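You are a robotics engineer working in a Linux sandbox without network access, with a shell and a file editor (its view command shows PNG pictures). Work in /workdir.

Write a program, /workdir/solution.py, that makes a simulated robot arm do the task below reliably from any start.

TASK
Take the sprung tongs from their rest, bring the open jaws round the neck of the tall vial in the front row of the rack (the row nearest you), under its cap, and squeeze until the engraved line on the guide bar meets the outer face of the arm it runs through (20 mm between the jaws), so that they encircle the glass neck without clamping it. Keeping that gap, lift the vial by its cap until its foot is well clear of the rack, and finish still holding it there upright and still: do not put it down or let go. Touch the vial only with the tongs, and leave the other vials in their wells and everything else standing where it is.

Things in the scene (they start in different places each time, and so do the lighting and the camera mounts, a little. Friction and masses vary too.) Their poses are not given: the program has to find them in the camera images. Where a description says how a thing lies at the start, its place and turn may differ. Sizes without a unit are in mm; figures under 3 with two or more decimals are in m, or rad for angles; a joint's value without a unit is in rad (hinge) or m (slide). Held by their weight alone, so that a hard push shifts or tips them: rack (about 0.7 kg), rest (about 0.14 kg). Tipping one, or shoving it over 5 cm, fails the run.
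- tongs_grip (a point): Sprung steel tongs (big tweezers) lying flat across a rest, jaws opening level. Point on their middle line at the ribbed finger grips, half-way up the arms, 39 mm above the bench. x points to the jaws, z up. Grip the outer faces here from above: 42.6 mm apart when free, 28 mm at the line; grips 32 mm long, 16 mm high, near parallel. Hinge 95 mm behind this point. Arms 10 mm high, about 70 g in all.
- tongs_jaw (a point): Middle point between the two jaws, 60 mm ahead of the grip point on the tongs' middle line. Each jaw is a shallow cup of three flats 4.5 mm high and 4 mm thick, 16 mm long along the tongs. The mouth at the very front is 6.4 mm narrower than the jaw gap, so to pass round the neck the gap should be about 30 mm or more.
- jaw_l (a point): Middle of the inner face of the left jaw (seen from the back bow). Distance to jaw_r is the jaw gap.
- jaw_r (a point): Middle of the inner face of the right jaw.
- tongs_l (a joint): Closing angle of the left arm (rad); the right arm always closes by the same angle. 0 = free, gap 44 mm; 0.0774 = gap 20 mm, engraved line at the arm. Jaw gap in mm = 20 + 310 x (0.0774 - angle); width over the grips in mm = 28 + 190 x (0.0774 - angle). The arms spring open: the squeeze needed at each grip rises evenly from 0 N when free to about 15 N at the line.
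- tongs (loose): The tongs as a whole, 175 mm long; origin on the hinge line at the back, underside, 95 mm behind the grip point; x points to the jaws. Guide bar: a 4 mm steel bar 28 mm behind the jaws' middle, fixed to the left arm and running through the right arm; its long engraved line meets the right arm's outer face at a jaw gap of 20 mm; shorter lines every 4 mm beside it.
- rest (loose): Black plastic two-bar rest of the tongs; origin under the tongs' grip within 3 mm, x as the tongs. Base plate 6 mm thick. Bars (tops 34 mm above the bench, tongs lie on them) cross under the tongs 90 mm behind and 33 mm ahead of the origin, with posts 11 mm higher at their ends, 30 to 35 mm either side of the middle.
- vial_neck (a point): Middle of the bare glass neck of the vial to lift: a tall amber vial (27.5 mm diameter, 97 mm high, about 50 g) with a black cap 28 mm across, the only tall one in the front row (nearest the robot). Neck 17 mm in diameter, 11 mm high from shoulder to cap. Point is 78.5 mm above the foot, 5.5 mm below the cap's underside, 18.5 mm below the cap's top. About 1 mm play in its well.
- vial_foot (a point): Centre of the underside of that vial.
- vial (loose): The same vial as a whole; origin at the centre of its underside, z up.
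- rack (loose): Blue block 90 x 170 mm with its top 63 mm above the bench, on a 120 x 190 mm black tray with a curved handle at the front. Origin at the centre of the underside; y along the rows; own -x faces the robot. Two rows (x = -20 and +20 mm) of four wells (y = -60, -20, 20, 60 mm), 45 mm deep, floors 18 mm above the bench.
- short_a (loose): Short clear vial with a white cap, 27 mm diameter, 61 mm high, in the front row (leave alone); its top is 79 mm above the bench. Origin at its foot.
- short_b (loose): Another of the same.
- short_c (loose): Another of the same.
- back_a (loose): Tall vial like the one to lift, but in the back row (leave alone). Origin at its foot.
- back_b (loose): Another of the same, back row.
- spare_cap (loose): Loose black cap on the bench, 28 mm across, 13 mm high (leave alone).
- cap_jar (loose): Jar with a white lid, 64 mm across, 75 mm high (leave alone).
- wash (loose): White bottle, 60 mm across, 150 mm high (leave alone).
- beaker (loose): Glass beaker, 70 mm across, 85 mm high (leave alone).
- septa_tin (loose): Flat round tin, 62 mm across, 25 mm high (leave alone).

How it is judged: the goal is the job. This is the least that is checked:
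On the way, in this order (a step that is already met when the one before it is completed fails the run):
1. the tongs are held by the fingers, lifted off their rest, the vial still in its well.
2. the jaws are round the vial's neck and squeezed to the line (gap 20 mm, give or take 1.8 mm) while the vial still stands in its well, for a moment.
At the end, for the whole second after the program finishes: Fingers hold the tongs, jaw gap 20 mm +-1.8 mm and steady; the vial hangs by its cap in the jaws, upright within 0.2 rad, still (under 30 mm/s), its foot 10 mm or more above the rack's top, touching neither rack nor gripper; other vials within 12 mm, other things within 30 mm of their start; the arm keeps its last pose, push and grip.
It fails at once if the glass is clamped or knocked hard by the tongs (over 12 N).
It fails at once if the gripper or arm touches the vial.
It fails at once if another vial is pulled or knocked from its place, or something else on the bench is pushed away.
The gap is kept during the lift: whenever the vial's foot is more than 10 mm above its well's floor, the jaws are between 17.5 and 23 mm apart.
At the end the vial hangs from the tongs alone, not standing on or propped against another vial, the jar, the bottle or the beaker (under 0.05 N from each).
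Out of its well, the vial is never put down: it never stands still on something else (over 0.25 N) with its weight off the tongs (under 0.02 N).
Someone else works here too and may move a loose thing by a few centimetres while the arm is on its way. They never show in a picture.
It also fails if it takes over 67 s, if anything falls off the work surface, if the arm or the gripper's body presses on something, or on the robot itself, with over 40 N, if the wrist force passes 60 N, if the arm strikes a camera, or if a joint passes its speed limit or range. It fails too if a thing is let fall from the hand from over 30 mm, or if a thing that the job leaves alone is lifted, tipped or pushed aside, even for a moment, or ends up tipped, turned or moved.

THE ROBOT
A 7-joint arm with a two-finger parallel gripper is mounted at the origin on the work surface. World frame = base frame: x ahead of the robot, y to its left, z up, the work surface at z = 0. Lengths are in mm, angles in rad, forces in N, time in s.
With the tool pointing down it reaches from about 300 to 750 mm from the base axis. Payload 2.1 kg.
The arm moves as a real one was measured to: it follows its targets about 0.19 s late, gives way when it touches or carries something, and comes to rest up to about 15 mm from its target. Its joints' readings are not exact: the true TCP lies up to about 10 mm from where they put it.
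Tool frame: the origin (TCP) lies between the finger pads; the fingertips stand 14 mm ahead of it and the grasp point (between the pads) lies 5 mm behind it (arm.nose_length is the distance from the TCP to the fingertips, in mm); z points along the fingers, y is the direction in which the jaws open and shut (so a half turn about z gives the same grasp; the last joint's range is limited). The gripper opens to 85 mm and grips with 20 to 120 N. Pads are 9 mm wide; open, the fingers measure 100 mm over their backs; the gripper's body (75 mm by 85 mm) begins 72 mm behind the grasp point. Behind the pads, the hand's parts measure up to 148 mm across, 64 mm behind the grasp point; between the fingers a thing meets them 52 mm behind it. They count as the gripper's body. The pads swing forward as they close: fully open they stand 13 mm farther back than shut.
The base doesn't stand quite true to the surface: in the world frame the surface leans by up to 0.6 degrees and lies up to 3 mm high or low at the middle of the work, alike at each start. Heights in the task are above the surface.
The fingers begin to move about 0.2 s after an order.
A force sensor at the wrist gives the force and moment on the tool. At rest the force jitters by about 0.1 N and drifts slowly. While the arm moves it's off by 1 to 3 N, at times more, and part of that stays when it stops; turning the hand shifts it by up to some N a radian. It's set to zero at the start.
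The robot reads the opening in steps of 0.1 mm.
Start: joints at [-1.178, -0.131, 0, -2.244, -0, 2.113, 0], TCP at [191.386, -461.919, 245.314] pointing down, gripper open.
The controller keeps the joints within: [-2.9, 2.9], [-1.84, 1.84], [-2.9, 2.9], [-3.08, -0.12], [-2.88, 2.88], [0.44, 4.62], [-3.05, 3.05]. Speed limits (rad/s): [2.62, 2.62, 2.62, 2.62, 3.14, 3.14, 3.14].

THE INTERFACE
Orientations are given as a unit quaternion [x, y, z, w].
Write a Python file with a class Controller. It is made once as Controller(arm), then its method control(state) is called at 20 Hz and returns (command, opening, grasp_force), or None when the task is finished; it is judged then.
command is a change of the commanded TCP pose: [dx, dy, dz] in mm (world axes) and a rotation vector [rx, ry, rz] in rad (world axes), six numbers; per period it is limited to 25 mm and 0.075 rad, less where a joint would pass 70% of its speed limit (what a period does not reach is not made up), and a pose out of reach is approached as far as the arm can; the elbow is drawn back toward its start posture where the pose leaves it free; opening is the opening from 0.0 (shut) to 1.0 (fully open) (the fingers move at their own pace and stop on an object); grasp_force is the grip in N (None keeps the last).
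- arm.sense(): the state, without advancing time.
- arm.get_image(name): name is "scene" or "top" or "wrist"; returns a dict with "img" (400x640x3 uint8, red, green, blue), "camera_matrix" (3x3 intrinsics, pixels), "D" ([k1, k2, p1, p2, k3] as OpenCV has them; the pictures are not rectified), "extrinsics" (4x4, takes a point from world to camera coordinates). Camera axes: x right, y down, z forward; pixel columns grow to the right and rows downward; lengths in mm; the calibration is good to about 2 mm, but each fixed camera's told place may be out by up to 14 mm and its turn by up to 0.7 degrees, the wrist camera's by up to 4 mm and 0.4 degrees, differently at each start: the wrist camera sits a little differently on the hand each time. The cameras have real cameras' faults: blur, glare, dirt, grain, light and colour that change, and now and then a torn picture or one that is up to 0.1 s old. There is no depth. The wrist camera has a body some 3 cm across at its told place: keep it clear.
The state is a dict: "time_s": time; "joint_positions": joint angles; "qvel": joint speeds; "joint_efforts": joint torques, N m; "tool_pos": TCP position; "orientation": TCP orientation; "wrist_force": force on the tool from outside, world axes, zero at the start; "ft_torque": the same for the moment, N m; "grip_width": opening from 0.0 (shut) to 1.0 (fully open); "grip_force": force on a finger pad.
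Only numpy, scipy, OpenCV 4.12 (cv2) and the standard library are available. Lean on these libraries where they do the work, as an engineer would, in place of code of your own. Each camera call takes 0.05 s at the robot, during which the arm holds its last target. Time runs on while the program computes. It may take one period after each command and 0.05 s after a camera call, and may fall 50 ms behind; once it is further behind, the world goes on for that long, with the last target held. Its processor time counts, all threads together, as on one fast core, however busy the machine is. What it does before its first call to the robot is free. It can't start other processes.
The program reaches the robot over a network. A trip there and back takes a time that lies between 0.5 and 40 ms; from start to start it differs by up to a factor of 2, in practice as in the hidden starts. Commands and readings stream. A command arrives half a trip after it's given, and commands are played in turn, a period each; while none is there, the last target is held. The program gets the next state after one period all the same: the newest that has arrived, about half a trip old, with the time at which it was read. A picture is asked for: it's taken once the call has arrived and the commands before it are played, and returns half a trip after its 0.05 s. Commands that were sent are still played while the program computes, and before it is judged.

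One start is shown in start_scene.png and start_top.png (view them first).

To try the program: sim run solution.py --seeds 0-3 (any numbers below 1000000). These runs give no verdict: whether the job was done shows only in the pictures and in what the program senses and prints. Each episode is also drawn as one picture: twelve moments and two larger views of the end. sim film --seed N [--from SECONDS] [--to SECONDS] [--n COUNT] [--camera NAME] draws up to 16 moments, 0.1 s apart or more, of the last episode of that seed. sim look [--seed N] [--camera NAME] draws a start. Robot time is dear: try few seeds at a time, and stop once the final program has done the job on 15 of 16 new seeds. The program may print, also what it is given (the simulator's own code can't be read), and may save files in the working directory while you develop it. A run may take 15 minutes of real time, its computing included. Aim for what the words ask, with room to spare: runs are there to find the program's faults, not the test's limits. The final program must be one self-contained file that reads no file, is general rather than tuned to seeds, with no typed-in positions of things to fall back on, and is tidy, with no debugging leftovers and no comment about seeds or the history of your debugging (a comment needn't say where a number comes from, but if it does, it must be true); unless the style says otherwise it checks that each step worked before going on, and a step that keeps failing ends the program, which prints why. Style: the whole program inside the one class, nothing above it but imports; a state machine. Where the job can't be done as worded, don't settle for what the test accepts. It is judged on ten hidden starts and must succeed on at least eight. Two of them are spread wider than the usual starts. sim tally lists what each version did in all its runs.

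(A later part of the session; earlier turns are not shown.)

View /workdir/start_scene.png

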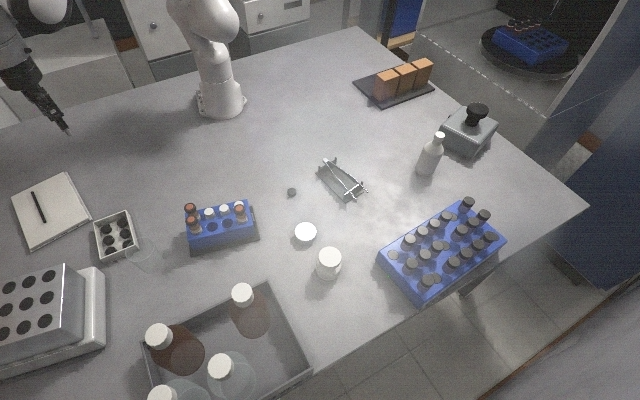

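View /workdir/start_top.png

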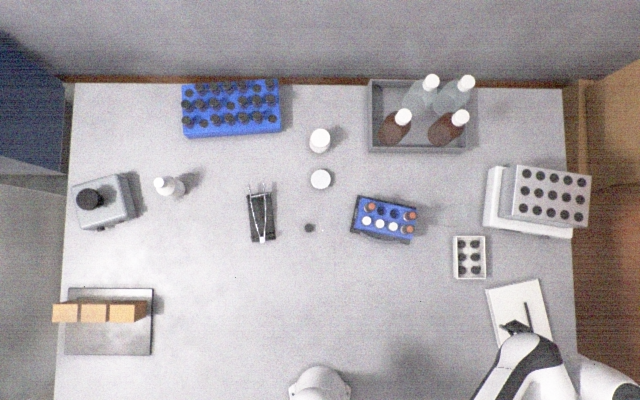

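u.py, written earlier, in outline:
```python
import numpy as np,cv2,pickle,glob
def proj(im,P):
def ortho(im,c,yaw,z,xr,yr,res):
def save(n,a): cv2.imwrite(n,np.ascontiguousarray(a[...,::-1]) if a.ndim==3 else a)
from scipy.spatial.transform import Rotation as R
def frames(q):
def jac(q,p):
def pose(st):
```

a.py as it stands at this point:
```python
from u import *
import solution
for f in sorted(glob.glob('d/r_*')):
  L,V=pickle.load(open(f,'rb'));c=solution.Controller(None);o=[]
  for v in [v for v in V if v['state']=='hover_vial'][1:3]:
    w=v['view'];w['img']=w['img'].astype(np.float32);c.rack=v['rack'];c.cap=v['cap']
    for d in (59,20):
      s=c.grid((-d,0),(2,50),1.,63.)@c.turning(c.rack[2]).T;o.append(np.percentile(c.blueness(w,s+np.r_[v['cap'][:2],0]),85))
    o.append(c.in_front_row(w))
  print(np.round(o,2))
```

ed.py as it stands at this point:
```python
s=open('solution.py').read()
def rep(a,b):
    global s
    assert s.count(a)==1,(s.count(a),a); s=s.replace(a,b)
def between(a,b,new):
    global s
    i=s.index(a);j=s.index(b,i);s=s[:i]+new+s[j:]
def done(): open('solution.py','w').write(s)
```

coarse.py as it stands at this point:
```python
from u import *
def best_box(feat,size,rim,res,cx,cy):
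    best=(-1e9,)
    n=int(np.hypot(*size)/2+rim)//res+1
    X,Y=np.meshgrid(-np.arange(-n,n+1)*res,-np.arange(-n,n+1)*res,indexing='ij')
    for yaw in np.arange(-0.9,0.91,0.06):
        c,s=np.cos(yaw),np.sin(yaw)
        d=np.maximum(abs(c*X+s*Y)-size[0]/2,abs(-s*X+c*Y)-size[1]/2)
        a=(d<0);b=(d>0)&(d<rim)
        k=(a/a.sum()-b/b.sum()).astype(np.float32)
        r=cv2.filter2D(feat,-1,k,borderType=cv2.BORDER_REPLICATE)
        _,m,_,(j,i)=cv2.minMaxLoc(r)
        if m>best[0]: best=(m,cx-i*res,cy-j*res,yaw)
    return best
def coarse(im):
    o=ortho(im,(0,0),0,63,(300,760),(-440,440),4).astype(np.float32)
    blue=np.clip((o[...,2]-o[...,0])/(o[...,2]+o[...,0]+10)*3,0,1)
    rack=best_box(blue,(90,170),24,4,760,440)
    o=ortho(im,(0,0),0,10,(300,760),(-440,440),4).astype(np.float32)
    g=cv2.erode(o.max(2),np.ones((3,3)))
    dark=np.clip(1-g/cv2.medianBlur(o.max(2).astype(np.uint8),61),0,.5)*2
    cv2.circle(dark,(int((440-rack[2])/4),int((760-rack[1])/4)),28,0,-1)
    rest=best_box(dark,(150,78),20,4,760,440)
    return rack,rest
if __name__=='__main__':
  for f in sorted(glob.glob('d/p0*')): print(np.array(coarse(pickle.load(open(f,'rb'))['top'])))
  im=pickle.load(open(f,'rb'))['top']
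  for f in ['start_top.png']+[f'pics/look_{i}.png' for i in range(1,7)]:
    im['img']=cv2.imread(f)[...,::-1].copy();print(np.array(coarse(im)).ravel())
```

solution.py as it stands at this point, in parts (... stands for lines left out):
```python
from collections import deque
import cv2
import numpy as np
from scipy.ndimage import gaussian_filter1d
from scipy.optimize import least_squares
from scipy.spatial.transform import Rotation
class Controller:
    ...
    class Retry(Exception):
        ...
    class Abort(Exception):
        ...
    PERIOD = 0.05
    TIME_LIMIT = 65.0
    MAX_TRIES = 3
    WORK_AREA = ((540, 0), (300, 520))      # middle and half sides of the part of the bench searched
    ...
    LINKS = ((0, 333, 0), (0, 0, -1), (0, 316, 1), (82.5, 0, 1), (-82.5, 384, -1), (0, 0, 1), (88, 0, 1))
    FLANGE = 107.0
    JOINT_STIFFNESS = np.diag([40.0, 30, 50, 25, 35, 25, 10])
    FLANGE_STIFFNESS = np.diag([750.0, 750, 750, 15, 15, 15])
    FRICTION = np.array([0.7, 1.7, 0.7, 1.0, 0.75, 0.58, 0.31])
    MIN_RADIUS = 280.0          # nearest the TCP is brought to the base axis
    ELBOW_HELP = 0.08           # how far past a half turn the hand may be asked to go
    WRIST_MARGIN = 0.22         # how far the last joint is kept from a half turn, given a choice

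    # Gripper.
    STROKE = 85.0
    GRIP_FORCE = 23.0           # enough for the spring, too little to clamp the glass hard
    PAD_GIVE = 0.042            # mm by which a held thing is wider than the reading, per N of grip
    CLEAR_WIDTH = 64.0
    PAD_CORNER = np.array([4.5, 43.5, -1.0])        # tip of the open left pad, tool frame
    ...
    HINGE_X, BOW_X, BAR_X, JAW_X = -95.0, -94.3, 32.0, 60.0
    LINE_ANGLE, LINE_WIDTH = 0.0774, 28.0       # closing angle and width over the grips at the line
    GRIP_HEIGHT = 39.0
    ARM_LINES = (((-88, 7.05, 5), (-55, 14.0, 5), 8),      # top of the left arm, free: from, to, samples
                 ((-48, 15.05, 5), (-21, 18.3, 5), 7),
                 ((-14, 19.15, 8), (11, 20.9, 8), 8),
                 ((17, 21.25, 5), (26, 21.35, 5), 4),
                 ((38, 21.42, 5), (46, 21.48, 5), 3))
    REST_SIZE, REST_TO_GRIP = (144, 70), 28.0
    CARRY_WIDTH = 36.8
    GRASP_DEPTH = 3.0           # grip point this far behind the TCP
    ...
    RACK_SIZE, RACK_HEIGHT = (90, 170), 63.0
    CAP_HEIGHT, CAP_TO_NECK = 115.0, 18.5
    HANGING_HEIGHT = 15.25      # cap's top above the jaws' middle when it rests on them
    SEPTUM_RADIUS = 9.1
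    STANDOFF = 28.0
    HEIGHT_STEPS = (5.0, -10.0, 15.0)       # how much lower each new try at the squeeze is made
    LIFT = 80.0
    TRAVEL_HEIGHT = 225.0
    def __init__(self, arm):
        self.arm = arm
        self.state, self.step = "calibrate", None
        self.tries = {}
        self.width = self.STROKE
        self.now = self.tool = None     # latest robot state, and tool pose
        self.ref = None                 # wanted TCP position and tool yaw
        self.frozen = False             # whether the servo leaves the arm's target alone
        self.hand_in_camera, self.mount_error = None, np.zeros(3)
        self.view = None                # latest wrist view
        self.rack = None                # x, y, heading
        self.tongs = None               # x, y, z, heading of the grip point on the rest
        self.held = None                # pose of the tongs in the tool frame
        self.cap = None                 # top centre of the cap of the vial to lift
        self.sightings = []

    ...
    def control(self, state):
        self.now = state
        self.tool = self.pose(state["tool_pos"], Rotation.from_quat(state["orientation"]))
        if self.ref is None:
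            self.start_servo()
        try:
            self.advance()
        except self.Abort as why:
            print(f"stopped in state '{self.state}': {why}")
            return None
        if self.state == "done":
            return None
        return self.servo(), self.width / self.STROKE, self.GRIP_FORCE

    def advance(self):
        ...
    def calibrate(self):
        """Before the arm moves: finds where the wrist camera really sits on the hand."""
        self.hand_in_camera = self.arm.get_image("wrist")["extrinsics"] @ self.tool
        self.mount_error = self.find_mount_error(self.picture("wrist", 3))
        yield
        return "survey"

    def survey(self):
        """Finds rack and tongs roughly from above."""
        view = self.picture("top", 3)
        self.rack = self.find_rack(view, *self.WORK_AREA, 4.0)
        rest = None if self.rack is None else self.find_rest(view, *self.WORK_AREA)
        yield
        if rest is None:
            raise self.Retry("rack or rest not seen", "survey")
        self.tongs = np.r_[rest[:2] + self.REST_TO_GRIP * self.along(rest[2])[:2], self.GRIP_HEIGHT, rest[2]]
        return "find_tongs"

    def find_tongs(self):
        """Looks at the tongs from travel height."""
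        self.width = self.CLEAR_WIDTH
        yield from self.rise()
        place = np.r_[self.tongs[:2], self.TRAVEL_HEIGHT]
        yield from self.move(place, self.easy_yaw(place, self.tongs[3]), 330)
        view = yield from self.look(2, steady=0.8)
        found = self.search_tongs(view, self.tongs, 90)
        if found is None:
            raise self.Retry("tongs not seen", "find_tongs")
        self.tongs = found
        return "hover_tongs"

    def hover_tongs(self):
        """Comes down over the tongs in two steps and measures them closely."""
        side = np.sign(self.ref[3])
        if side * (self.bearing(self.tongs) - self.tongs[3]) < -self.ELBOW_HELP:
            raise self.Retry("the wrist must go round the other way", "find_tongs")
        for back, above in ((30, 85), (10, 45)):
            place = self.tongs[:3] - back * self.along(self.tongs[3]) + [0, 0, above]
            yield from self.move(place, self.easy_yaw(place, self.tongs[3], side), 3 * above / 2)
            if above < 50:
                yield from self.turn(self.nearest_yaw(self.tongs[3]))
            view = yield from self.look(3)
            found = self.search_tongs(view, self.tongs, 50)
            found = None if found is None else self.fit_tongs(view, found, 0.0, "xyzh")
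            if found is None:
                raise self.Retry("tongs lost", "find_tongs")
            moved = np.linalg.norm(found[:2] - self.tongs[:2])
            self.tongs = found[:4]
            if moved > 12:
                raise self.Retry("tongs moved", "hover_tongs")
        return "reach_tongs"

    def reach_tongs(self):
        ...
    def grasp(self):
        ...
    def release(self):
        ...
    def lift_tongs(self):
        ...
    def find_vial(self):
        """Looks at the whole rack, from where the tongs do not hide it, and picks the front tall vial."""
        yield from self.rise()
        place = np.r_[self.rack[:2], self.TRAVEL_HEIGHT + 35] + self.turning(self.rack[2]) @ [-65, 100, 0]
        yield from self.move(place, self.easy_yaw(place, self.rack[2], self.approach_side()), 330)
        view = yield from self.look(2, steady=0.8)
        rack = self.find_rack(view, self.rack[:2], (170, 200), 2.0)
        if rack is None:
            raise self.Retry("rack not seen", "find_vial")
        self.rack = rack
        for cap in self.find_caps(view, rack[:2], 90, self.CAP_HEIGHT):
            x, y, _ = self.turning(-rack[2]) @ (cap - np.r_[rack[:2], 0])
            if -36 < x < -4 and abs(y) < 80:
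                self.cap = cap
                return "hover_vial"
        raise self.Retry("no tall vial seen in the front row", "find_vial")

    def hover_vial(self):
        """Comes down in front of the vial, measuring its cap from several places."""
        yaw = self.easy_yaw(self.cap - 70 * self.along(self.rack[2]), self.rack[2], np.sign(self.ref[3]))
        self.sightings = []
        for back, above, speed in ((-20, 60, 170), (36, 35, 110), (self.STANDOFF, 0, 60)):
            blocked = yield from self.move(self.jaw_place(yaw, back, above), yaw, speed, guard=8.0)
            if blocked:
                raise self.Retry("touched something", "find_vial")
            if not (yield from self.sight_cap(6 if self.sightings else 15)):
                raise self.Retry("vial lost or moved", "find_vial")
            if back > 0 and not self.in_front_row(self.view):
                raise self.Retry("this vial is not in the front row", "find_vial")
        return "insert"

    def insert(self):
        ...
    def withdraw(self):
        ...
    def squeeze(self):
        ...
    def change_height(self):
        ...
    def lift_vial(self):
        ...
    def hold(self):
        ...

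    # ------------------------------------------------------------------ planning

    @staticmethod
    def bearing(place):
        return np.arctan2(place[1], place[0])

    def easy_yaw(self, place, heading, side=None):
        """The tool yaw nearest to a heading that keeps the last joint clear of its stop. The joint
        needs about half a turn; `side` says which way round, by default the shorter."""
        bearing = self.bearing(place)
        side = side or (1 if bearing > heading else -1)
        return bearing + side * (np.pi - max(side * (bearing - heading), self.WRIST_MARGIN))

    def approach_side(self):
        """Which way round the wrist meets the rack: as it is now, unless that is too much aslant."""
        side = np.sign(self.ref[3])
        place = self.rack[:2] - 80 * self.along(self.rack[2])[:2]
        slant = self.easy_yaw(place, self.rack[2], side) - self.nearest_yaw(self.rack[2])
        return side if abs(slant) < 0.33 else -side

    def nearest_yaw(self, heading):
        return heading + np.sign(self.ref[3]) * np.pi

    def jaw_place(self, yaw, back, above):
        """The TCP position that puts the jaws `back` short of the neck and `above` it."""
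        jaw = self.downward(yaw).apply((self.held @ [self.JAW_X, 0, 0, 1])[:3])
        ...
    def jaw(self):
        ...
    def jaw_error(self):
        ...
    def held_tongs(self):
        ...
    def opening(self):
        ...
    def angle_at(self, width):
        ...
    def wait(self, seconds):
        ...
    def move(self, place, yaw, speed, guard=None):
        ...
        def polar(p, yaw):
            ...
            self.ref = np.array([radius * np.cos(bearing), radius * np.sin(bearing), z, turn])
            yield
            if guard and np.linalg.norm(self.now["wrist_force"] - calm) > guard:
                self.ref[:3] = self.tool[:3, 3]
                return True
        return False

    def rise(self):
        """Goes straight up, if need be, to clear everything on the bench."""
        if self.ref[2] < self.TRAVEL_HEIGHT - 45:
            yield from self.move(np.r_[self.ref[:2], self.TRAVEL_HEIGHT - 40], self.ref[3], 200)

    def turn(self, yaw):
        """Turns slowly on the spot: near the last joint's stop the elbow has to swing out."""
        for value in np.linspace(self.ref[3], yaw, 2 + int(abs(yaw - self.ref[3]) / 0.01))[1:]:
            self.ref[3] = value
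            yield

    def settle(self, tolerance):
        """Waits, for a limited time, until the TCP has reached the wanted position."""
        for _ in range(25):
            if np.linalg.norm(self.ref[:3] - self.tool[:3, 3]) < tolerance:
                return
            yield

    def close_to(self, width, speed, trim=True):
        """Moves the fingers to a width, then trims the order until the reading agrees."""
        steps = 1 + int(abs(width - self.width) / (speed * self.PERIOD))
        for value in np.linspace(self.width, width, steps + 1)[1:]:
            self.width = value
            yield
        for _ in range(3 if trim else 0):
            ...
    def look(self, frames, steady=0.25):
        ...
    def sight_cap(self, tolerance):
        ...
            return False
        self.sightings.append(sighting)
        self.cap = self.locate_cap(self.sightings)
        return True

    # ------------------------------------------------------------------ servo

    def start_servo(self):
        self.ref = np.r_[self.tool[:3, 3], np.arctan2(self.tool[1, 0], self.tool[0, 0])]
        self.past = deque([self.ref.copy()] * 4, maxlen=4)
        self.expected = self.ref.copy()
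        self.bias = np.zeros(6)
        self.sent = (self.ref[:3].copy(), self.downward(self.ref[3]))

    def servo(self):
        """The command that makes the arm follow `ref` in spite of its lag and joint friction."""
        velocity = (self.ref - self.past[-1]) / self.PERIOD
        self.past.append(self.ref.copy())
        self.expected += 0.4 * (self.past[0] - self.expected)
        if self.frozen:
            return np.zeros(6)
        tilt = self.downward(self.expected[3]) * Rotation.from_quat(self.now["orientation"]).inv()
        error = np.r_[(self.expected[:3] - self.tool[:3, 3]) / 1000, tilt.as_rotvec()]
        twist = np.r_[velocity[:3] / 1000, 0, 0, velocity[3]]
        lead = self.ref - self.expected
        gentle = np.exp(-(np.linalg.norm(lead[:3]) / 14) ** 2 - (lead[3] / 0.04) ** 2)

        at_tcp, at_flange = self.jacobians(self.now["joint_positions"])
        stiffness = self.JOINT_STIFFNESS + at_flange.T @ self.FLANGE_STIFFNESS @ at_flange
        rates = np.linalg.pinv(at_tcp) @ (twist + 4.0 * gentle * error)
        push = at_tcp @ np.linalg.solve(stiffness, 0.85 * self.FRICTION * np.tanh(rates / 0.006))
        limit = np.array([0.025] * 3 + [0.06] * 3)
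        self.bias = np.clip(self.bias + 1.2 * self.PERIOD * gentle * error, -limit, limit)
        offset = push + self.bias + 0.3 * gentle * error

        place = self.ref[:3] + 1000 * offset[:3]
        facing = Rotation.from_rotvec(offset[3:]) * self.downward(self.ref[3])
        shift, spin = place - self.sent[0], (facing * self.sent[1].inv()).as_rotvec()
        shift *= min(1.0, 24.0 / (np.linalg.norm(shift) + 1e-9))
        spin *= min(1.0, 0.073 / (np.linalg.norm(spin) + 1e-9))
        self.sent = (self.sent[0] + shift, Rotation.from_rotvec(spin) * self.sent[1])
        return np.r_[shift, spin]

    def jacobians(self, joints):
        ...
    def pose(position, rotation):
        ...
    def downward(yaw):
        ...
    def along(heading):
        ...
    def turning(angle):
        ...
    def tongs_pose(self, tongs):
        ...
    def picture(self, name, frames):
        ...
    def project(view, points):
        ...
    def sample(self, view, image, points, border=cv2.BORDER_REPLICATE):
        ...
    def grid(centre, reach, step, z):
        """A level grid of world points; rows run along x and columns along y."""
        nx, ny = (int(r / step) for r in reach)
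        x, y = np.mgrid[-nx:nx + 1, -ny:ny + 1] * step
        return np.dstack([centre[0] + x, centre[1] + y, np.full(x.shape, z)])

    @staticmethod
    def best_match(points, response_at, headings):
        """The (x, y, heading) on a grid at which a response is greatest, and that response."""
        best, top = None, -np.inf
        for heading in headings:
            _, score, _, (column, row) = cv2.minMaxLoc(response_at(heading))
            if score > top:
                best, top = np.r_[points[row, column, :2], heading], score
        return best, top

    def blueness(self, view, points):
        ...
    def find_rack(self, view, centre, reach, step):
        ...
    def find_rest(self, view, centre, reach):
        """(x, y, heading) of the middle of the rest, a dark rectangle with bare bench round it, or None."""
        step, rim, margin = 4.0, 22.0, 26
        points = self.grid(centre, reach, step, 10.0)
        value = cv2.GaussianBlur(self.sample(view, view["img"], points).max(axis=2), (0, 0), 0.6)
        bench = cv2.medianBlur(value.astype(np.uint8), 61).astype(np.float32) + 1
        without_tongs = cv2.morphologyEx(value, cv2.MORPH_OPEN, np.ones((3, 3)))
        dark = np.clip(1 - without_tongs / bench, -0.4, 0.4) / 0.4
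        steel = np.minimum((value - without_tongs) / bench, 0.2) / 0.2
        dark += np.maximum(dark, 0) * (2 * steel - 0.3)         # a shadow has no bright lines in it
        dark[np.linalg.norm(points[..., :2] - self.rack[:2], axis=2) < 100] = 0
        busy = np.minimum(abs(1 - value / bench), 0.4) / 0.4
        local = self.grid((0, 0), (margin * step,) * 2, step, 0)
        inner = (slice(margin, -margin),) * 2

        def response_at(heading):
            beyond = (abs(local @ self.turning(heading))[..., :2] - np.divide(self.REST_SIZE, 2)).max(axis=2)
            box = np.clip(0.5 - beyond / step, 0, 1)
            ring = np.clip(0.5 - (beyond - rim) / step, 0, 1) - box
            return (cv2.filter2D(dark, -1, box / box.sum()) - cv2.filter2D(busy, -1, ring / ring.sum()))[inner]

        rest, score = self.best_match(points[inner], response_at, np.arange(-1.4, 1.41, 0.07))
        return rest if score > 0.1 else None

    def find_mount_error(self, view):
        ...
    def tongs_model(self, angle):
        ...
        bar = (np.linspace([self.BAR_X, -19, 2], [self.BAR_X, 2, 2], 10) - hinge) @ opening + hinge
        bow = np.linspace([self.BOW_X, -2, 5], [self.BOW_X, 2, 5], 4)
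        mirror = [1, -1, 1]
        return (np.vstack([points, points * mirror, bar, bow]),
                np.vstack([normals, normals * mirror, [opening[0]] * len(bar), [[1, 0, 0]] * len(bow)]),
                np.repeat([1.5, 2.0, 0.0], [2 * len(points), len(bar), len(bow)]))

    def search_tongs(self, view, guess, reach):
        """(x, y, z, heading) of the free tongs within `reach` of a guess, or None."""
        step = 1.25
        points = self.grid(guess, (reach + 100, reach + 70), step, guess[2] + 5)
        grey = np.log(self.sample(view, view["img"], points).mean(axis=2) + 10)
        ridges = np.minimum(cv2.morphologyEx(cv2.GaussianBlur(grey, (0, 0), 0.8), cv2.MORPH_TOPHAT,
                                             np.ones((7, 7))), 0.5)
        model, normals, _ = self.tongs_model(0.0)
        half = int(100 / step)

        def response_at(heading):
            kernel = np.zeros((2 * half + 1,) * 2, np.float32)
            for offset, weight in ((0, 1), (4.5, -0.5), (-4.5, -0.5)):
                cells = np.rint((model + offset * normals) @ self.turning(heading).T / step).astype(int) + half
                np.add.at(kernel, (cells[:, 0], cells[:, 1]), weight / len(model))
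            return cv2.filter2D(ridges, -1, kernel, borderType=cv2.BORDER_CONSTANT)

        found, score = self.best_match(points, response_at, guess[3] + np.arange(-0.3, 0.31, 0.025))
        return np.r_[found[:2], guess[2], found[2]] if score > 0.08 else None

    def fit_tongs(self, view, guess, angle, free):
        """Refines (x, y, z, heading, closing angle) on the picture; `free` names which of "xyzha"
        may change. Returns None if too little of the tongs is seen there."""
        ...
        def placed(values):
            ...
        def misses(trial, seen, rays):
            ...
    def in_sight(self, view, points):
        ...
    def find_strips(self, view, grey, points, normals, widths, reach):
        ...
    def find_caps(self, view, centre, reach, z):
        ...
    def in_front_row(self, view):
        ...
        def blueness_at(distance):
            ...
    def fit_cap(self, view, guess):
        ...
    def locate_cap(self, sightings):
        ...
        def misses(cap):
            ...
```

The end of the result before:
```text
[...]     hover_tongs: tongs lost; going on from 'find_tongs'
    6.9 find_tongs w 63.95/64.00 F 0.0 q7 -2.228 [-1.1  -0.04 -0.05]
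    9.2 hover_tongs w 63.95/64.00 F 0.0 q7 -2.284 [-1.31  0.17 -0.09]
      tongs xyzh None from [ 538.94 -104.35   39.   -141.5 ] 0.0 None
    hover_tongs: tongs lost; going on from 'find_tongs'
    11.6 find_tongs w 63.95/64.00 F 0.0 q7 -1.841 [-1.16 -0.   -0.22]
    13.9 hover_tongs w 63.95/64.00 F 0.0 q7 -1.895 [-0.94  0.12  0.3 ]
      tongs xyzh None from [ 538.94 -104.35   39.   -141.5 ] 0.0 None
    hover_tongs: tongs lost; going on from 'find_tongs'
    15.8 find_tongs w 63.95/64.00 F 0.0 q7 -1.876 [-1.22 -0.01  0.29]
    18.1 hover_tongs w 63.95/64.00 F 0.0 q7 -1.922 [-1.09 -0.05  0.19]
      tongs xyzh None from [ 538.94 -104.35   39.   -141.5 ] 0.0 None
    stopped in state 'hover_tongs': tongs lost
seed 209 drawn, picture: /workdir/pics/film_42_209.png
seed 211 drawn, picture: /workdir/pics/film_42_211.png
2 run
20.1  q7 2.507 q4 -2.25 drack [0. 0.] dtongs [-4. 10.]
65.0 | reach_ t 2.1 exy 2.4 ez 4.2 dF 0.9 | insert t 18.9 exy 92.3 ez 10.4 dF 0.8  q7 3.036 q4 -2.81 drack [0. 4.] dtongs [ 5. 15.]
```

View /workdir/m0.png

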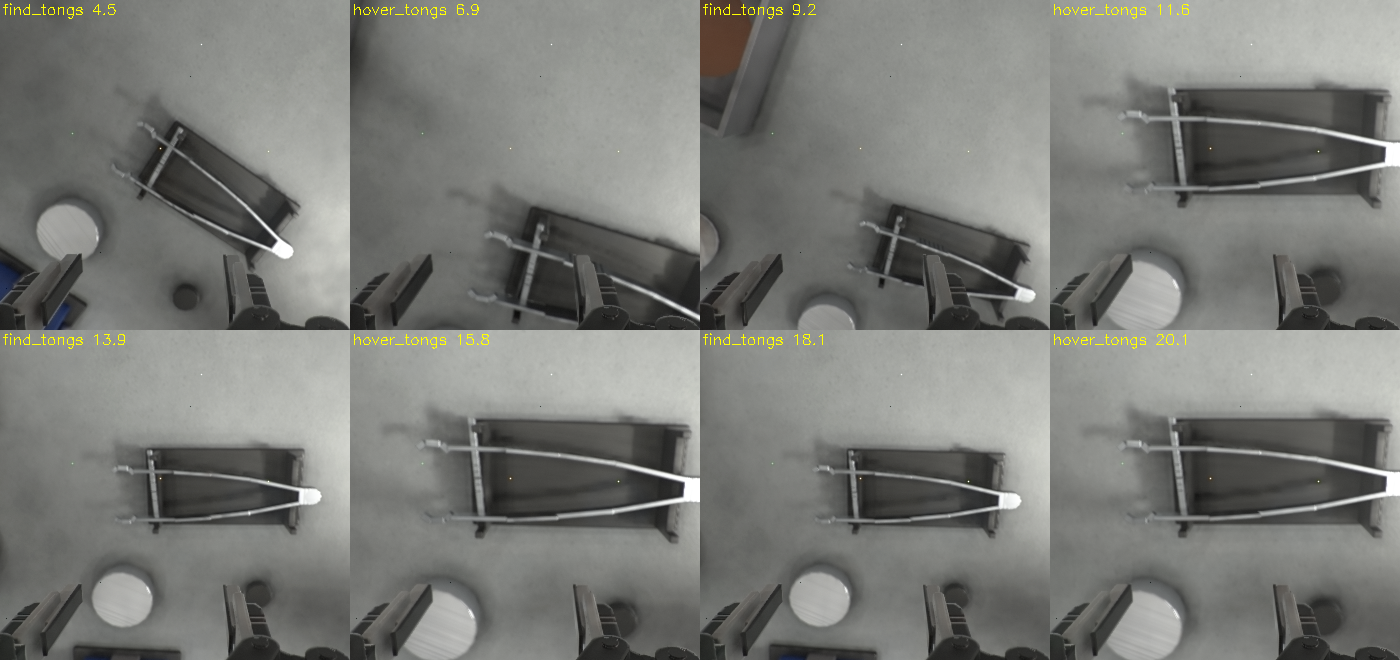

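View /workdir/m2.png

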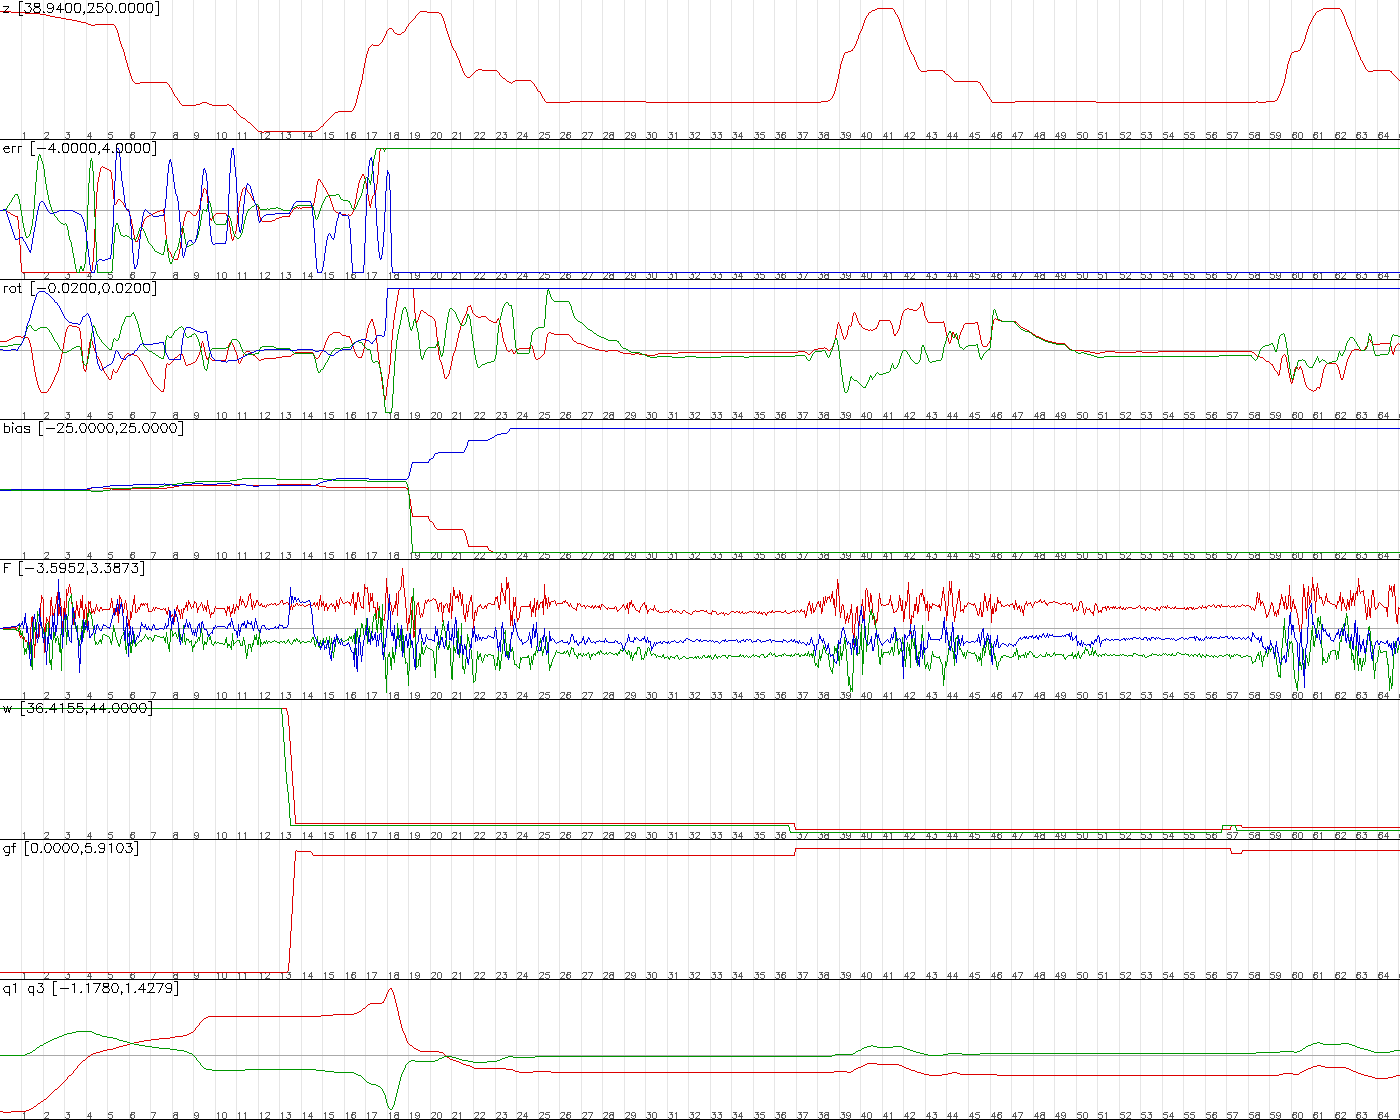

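```bash
cd /workdir; cat > a.py <<'E'
from u import *
import solution
L,V=pickle.load(open(sorted(glob.glob('d/r_*'))[-2],'rb'));c=solution.Controller(None)
w=V[1]['view'];w['img']=w['img'].astype(np.float32);c.rack=V[2]['rack'];print(c.rack,V[2]['tongs'],c.find_rest(w,*c.WORK_AREA))
save('m.png',cv2.resize(w['img'][130:300,230:480].astype(np.uint8),None,fx=4,fy=4,interpolation=cv2.INTER_CUBIC))
E
python3 a.py
```

View /workdir/m.png

```text
[554.178 162.218   0.1  ] [ 542.689 -116.85    39.      -0.84 ] [524.   -96.    -0.84]
```

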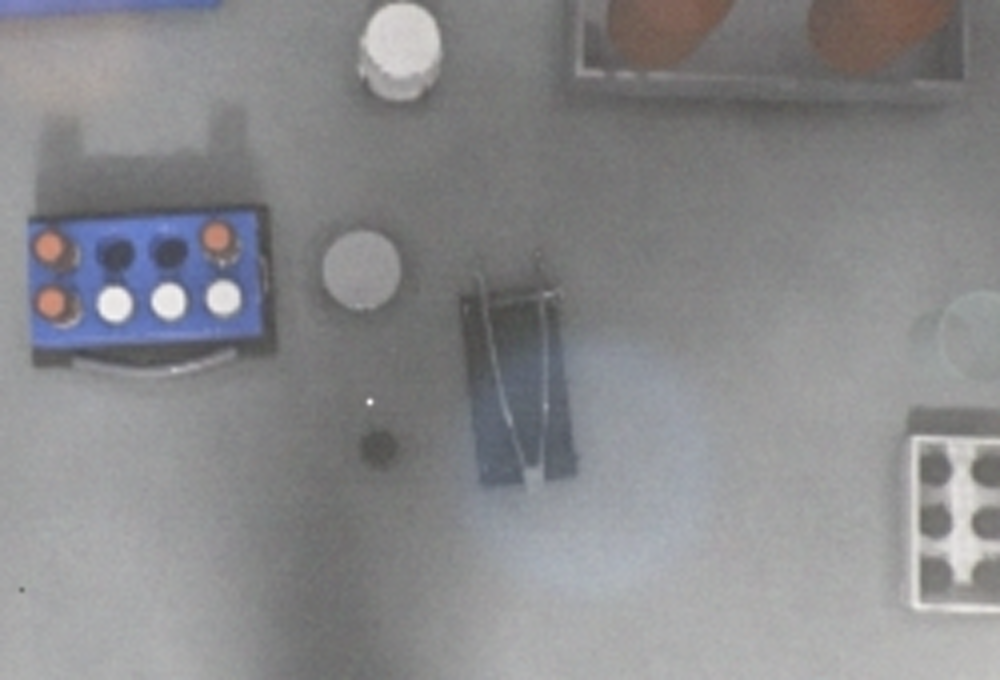

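```bash
cd /workdir; python3 - <<'E'
from ed import *
between('    def survey','    def hover_tongs','''    def survey(self):
        """Finds the rack roughly from above."""
        self.overview = self.picture("top", 3)
        self.rack = self.find_rack(self.overview, *self.WORK_AREA, 4.0)
        yield
        if self.rack is None:
            raise self.Retry("rack not seen", "survey")
        self.not_the_rest = [self.rack]
        return "choose_rest"

    def choose_rest(self):
        """Takes the likeliest place for the tongs' rest that has not been ruled out."""
        rest = self.find_rest(self.overview, *self.WORK_AREA)
        if rest is None:
            raise self.Abort("the tongs' rest is not seen")
        self.not_the_rest.append(rest)
        self.tongs = np.r_[rest[:2] + self.REST_TO_GRIP * self.along(rest[2])[:2], self.GRIP_HEIGHT, rest[2]]
        yield
        return "find_tongs"

    def find_tongs(self):
        """Looks at the tongs from travel height, and turns the hand to suit them."""
        self.width = self.CLEAR_WIDTH
        yield from self.rise()
        place = np.r_[self.tongs[:2], self.TRAVEL_HEIGHT]
        yield from self.travel(place, self.easy_yaw(place, self.tongs[3], self.TRAVEL_MARGIN))
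        view = yield from self.look(2, steady=0.8)
        found = self.search_tongs(view, self.tongs, 100, np.arange(-1.4, 1.41, 0.04), 1.75)
        if found is None:
            raise self.Retry("no tongs seen here", "choose_rest")
        self.tongs = found
        if self.wrist_room(found, found[3], np.sign(self.ref[3])) < -self.ELBOW_HELP:
            place = np.r_[found[:2], self.TRAVEL_HEIGHT]
            yield from self.travel(place, self.easy_yaw(place, found[3], self.TRAVEL_MARGIN))
        return "hover_tongs"

''')
rep('''        if side * (self.bearing(self.tongs) - self.tongs[3]) < -self.ELBOW_HELP:
            raise self.Retry("the wrist must go round the other way", "find_tongs")
''','')
rep("self.easy_yaw(place, self.tongs[3], side), 3 * above / 2)","self.easy_yaw(place, self.tongs[3], self.WORK_MARGIN, side), 1.5 * above)")
rep("self.search_tongs(view, self.tongs, 50)","self.search_tongs(view, self.tongs, 50, self.tongs[3] + np.arange(-0.3, 0.31, 0.025), 1.25)")
rep('''    def search_tongs(self, view, guess, reach):
        """(x, y, z, heading) of the free tongs within `reach` of a guess, or None."""
        step = 1.25
''','''    def search_tongs(self, view, guess, reach, headings, step):
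        """(x, y, z, heading) of the free tongs within `reach` of a guess, or None."""
''')
rep("response_at, guess[3] + np.arange(-0.3, 0.31, 0.025))","response_at, headings)")
rep("yield from self.move(place, self.easy_yaw(place, self.rack[2], self.approach_side()), 330)","yield from self.travel(place, self.easy_yaw(place, self.rack[2], self.TRAVEL_MARGIN, self.approach_side()))")
rep("        yaw = self.easy_yaw(self.cap - 70 * self.along(self.rack[2]), self.rack[2], np.sign(self.ref[3]))\n","        hand = self.cap - 70 * self.along(self.rack[2])\n        yaw = self.easy_yaw(hand, self.rack[2], self.WORK_MARGIN, np.sign(self.ref[3]))\n")
between('    def easy_yaw','    def nearest_yaw','''    def wrist_room(self, place, heading, side):
        """By how much less than half a turn the last joint must turn, going round on this side (+1 or -1)."""
        return side * (self.bearing(place) - heading)

    def easy_yaw(self, place, heading, margin, side=None):
        """The tool yaw nearest to a heading that leaves the last joint a margin; by default on the shorter side."""
        side = side or (1 if self.bearing(place) > heading else -1)
        return self.bearing(place) + side * (np.pi - max(self.wrist_room(place, heading, side), margin))

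    def approach_side(self):
        """Which way round the wrist meets the rack: as it is now, unless that is too much aslant."""
        side = np.sign(self.ref[3])
        hand = self.rack[:2] - 80 * self.along(self.rack[2])[:2]
        return side if self.wrist_room(hand, self.rack[2], side) > -0.05 else -side

''')
rep("    WRIST_MARGIN = 0.22         # how far the last joint is kept from a half turn, given a choice\n","    WORK_MARGIN, TRAVEL_MARGIN = 0.25, 0.45     # how far it is kept from a half turn, given a choice\n")
between('    def rise(','    def turn(','''    def rise(self):
        """Goes straight up, if need be, to clear the bench, and brings the last joint off its stop."""
        if self.ref[2] < self.TRAVEL_HEIGHT - 45:
            side = np.sign(self.ref[3])
            heading = self.ref[3] - side * np.pi
            place = np.r_[self.ref[:2], self.TRAVEL_HEIGHT - 40]
            yield from self.move(place, self.easy_yaw(place, heading, self.WORK_MARGIN, side), 170)

    def travel(self, place, yaw):
        """A fast move in free space. The arm drops what it cannot do in time, so the move is made
        again from where it really ended if it fell short."""
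        for _ in range(self.MAX_TRIES):
            yield from self.move(place, yaw, 330)
            yield from self.wait(0.35)
            if np.linalg.norm(self.ref[:3] - self.tool[:3, 3]) < 15 and abs(self.tool_yaw() - yaw) < 0.06:
                return
            self.anchor_servo()
        raise self.Abort("the arm does not reach its place")

''')
between('    def start_servo','    def servo','''    def tool_yaw(self):
        """The tool's yaw, counted on through full turns as the joints count them."""
        joints = self.now["joint_positions"]
        rough = joints[0] + joints[2] - joints[6]
        return rough + (np.arctan2(self.tool[1, 0], self.tool[0, 0]) - rough + np.pi) % (2 * np.pi) - np.pi

    def anchor_servo(self):
        """Takes the arm's present pose as the one wanted and commanded."""
        self.ref = np.r_[self.tool[:3, 3], self.tool_yaw()]
        self.past = deque([self.ref.copy()] * 4, maxlen=4)
        self.expected = self.ref.copy()
        self.bias = np.zeros(6)
        self.sent = (self.ref[:3].copy(), self.downward(self.ref[3]))

''')
rep("self.start_servo()","self.anchor_servo()")
rep('''        gentle = np.exp(-(np.linalg.norm(lead[:3]) / 14) ** 2 - (lead[3] / 0.04) ** 2)
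''','''        # Feedback acts only in slow motion, and not on errors too large to come from friction.
        gentle = np.exp(-(np.linalg.norm(lead[:3]) / 14) ** 2 - (lead[3] / 0.04) ** 2
                        - (np.linalg.norm(error[:3]) / 0.025) ** 4)
''')
rep('points).max(axis=2), (0, 0), 0.6)','points).mean(axis=2), (0, 0), 0.6)')
rep('''        dark[np.linalg.norm(points[..., :2] - self.rack[:2], axis=2) < 100] = 0
''','''        for place in self.not_the_rest:
            dark[np.linalg.norm(points[..., :2] - place[:2], axis=2) < 100] = 0
''')
rep("return rest if score > 0.1 else None","return rest if score > 0.05 else None")
rep('''        self.view = None                # latest wrist view
''','''        self.overview = self.view = None        # top view of the start, and latest wrist view
        self.not_the_rest = []          # places ruled out in the search for the tongs' rest
''')
done()
E
cat > a.py <<'E'
from u import *
import solution,time
class A:
    def get_image(s,n): return s.im
a=A();a.im=pickle.load(open(sorted(glob.glob('d/p0*'))[0],'rb'))['top']
def hook(c):
  sc=[];fb=c.best_match
  def g(P,f,h):
    r=fb(P,f,h);m=np.linalg.norm(P[...,:2]-r[0][:2],axis=2)>100;r2=fb(P,lambda x:f(x)*m,h);sc.extend([r[1],r2[1]]);return r
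  c.best_match=g;return sc
o=[]
for i in list(range(1,7))+list(range(32,68)):
  a.im['img']=cv2.imread(f'pics/look_{i}.png')[...,::-1].copy();c=solution.Controller(a);v=c.picture('top',1);sc=hook(c)
  c.not_the_rest=[c.find_rack(v,*c.WORK_AREA,4.)];r=c.find_rest(v,*c.WORK_AREA);o.append(np.r_[r,sc])
print(np.array(o).round(2).reshape(-1,15))
for f in sorted(glob.glob('d/r_*')):
  L,V=pickle.load(open(f,'rb'));c=solution.Controller(None);sc=hook(c)
  w=[v for v in V if v['name']=='top'][0]['view'];w['img']=w['img'].astype(np.float32);c.not_the_rest=[V[2]['rack']];r=c.find_rest(w,*c.WORK_AREA)
  v=V[2];w=v['view'];w['img']=w['img'].astype(np.float32);t=time.process_time();g=c.search_tongs(w,v['tongs'],100,np.arange(-1.4,1.41,.04),1.75);t=time.process_time()-t
  w=[x for x in V if x['name']=='wrist'][0]['view'];w['img']=w['img'].astype(np.float32);c.search_tongs(w,[250,-400,39],100,np.arange(-1.4,1.41,.04),1.75)
  print(r,g,V[-1]['tongs'],np.round(sc,2),round(t/2,2))
E
python3 a.py
```

```text
[[ 460.    260.      0.28    0.61    0.2   500.   -152.     -0.35    0.69    0.23  508.    192.     -0.35    0.63    0.3 ]
 [ 416.   -228.     -0.14    0.58    0.19  612.    172.     -0.42    0.55    0.23  552.   -236.     -0.28    0.63    0.18]
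 [ 564.    180.     -0.07    0.58    0.26  524.   -268.      0.07    0.52    0.19  496.   -184.     -0.21    0.49    0.2 ]
 [ 532.   -196.      0.      0.55    0.1   472.   -180.     -0.07    0.68    0.22  484.   -156.     -0.07    0.56    0.11]
 [ 508.   -236.      0.56    0.75    0.08  568.   -204.      0.21    0.64    0.29  520.   -248.      0.07    0.65    0.15]
 [ 464.   -264.      0.77    0.72    0.26  488.   -180.      0.35    0.63    0.16  540.    280.      0.35    0.59    0.21]
 [ 560.    244.     -0.84    0.71    0.15  500.    212.     -0.21    0.65    0.12  592.    152.     -0.49    0.68    0.23]
 [ 600.    248.      0.14    0.55    0.17  436.   -264.     -0.28    0.67    0.21  440.   -168.      0.49    0.67    0.24]
 [ 456.    204.     -0.21    0.65    0.21  560.    232.      0.7     0.55    0.21  524.     84.      0.56    0.67    0.15]
 [ 436.    224.      0.63    0.74    0.19  528.    196.      0.56    0.74    0.18  540.    300.     -0.28    0.49    0.29]
 [ 516.    316.      0.7     0.57    0.09  468.    300.     -0.49    0.65    0.22  528.    220.     -0.21    0.62    0.17]
 [ 452.    156.     -0.35    0.69    0.22  568.   -112.      0.07    0.44    0.11  468.   -132.      0.07    0.7     0.19]
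 [ 548.   -112.     -0.49    0.64    0.07  456.   -320.     -0.21    0.7     0.16  560.    288.     -0.63    0.3     0.16]
 [ 584.    300.     -0.56    0.67    0.26  544.    164.     -0.07    0.52    0.23  560.    -80.      0.7     0.68    0.15]]
[460.   260.     0.28] [494.705 241.864  39.      0.28 ] [491.825 247.116  39.619   0.281] [0.61 0.2  0.4  0.07 0.17 0.1 ] 0.2
[ 540.   -124.     -0.42] [ 560.316 -161.667   39.      -0.48 ] [ 562.608 -156.446   42.981   -0.486] [0.65 0.07 0.39 0.09 0.15 0.11] 0.19
[556.  184.    0.7] [586.166 203.788  39.      0.68 ] [584.72  208.17   39.975   0.678] [0.57 0.22 0.42 0.08 0.17 0.11] 0.19
[588.   284.    -0.63] [619.375 265.754  39.     -0.64 ] [617.029 269.416  43.484  -0.623] [0.31 0.09 0.38 0.09 0.14 0.11] 0.18
[ 524.   -180.     -0.35] [ 536.302 -201.851   39.      -0.32 ] [ 537.194 -196.582   40.745   -0.318] [0.63 0.15 0.41 0.06 0.17 0.11] 0.19
[460.   284.    -0.49] [484.705 262.072  39.     -0.48 ] [481.913 268.38   41.704  -0.465] [0.66 0.15 0.41 0.08 0.16 0.11] 0.18
[ 448.   -244.      0.07] [ 472.431 -231.542   39.       0.04 ] [ 474.608 -225.212   41.098    0.055] [0.71 0.24 0.36 0.07 0.12 0.1 ] 0.18
[ 524.   -180.     -0.35] [ 536.302 -201.851   39.      -0.32 ] [ 536.777 -197.024   40.005   -0.317] [0.63 0.15 0.41 0.06 0.17 0.11] 0.18
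[528.   204.    -0.14] [560.976 198.343  39.     -0.08 ] [558.954 203.292  41.494  -0.092] [0.71 0.1  0.39 0.08 0.13 0.1 ] 0.18
[ 472.   -248.      0.14] [ 480.476 -270.343   39.       0.08 ] [ 481.615 -263.097   37.786    0.084] [0.5  0.08 0.34 0.06 0.14 0.11] 0.19
[452.   268.    -0.07] [488.681 241.542  39.     -0.04 ] [485.988 246.414  39.476  -0.043] [0.59 0.27 0.39 0.08 0.14 0.07] 0.18
[556.  184.    0.7] [587.916 203.788  39.      0.68 ] [585.836 208.335  39.938   0.677] [0.57 0.22 0.43 0.08 0.17 0.12] 0.18
[484.   -96.     0.42] [ 520.066 -105.583   39.       0.4  ] [520.523 -99.622  41.282   0.409] [0.74 0.17 0.41 0.09 0.12 0.08] 0.18
[ 460.   -264.      0.21] [ 469.885 -296.663   39.       0.16 ] [ 472.114 -291.294   41.744    0.161] [0.63 0.2  0.39 0.07 0.17 0.11] 0.19
[552.   176.     0.07] [581.681 184.958  39.      0.16 ] [582.058 189.567  41.483   0.166] [0.63 0.24 0.35 0.1  0.15 0.1 ] 0.19
[ 540.   -124.     -0.49] [ 561.205 -161.678   39.      -0.48 ] [ 563.497 -157.507   43.08    -0.484] [0.65 0.06 0.39 0.08 0.15 0.1 ] 0.19
[556.  184.    0.7] [587.916 203.788  39.      0.68 ] [585.833 208.397  40.007   0.677] [0.57 0.22 0.43 0.08 0.17 0.12] 0.19
[556.  184.    0.7] [587.916 203.788  39.      0.68 ] [585.854 208.337  39.993   0.677] [0.57 0.22 0.43 0.08 0.17 0.12] 0.19
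[ 488.   -120.      0.21] [ 526.939 -120.35    39.       0.12 ] [ 538.939 -106.85    39.      -1.44 ] [0.26 0.13 0.34 0.08 0.14 0.08] 0.19
[476.   268.     0.56] [508.473 293.373  39.      0.56 ] [504.382 297.692  42.218   0.545] [0.75 0.21 0.4  0.07 0.14 0.1 ] 0.19
```

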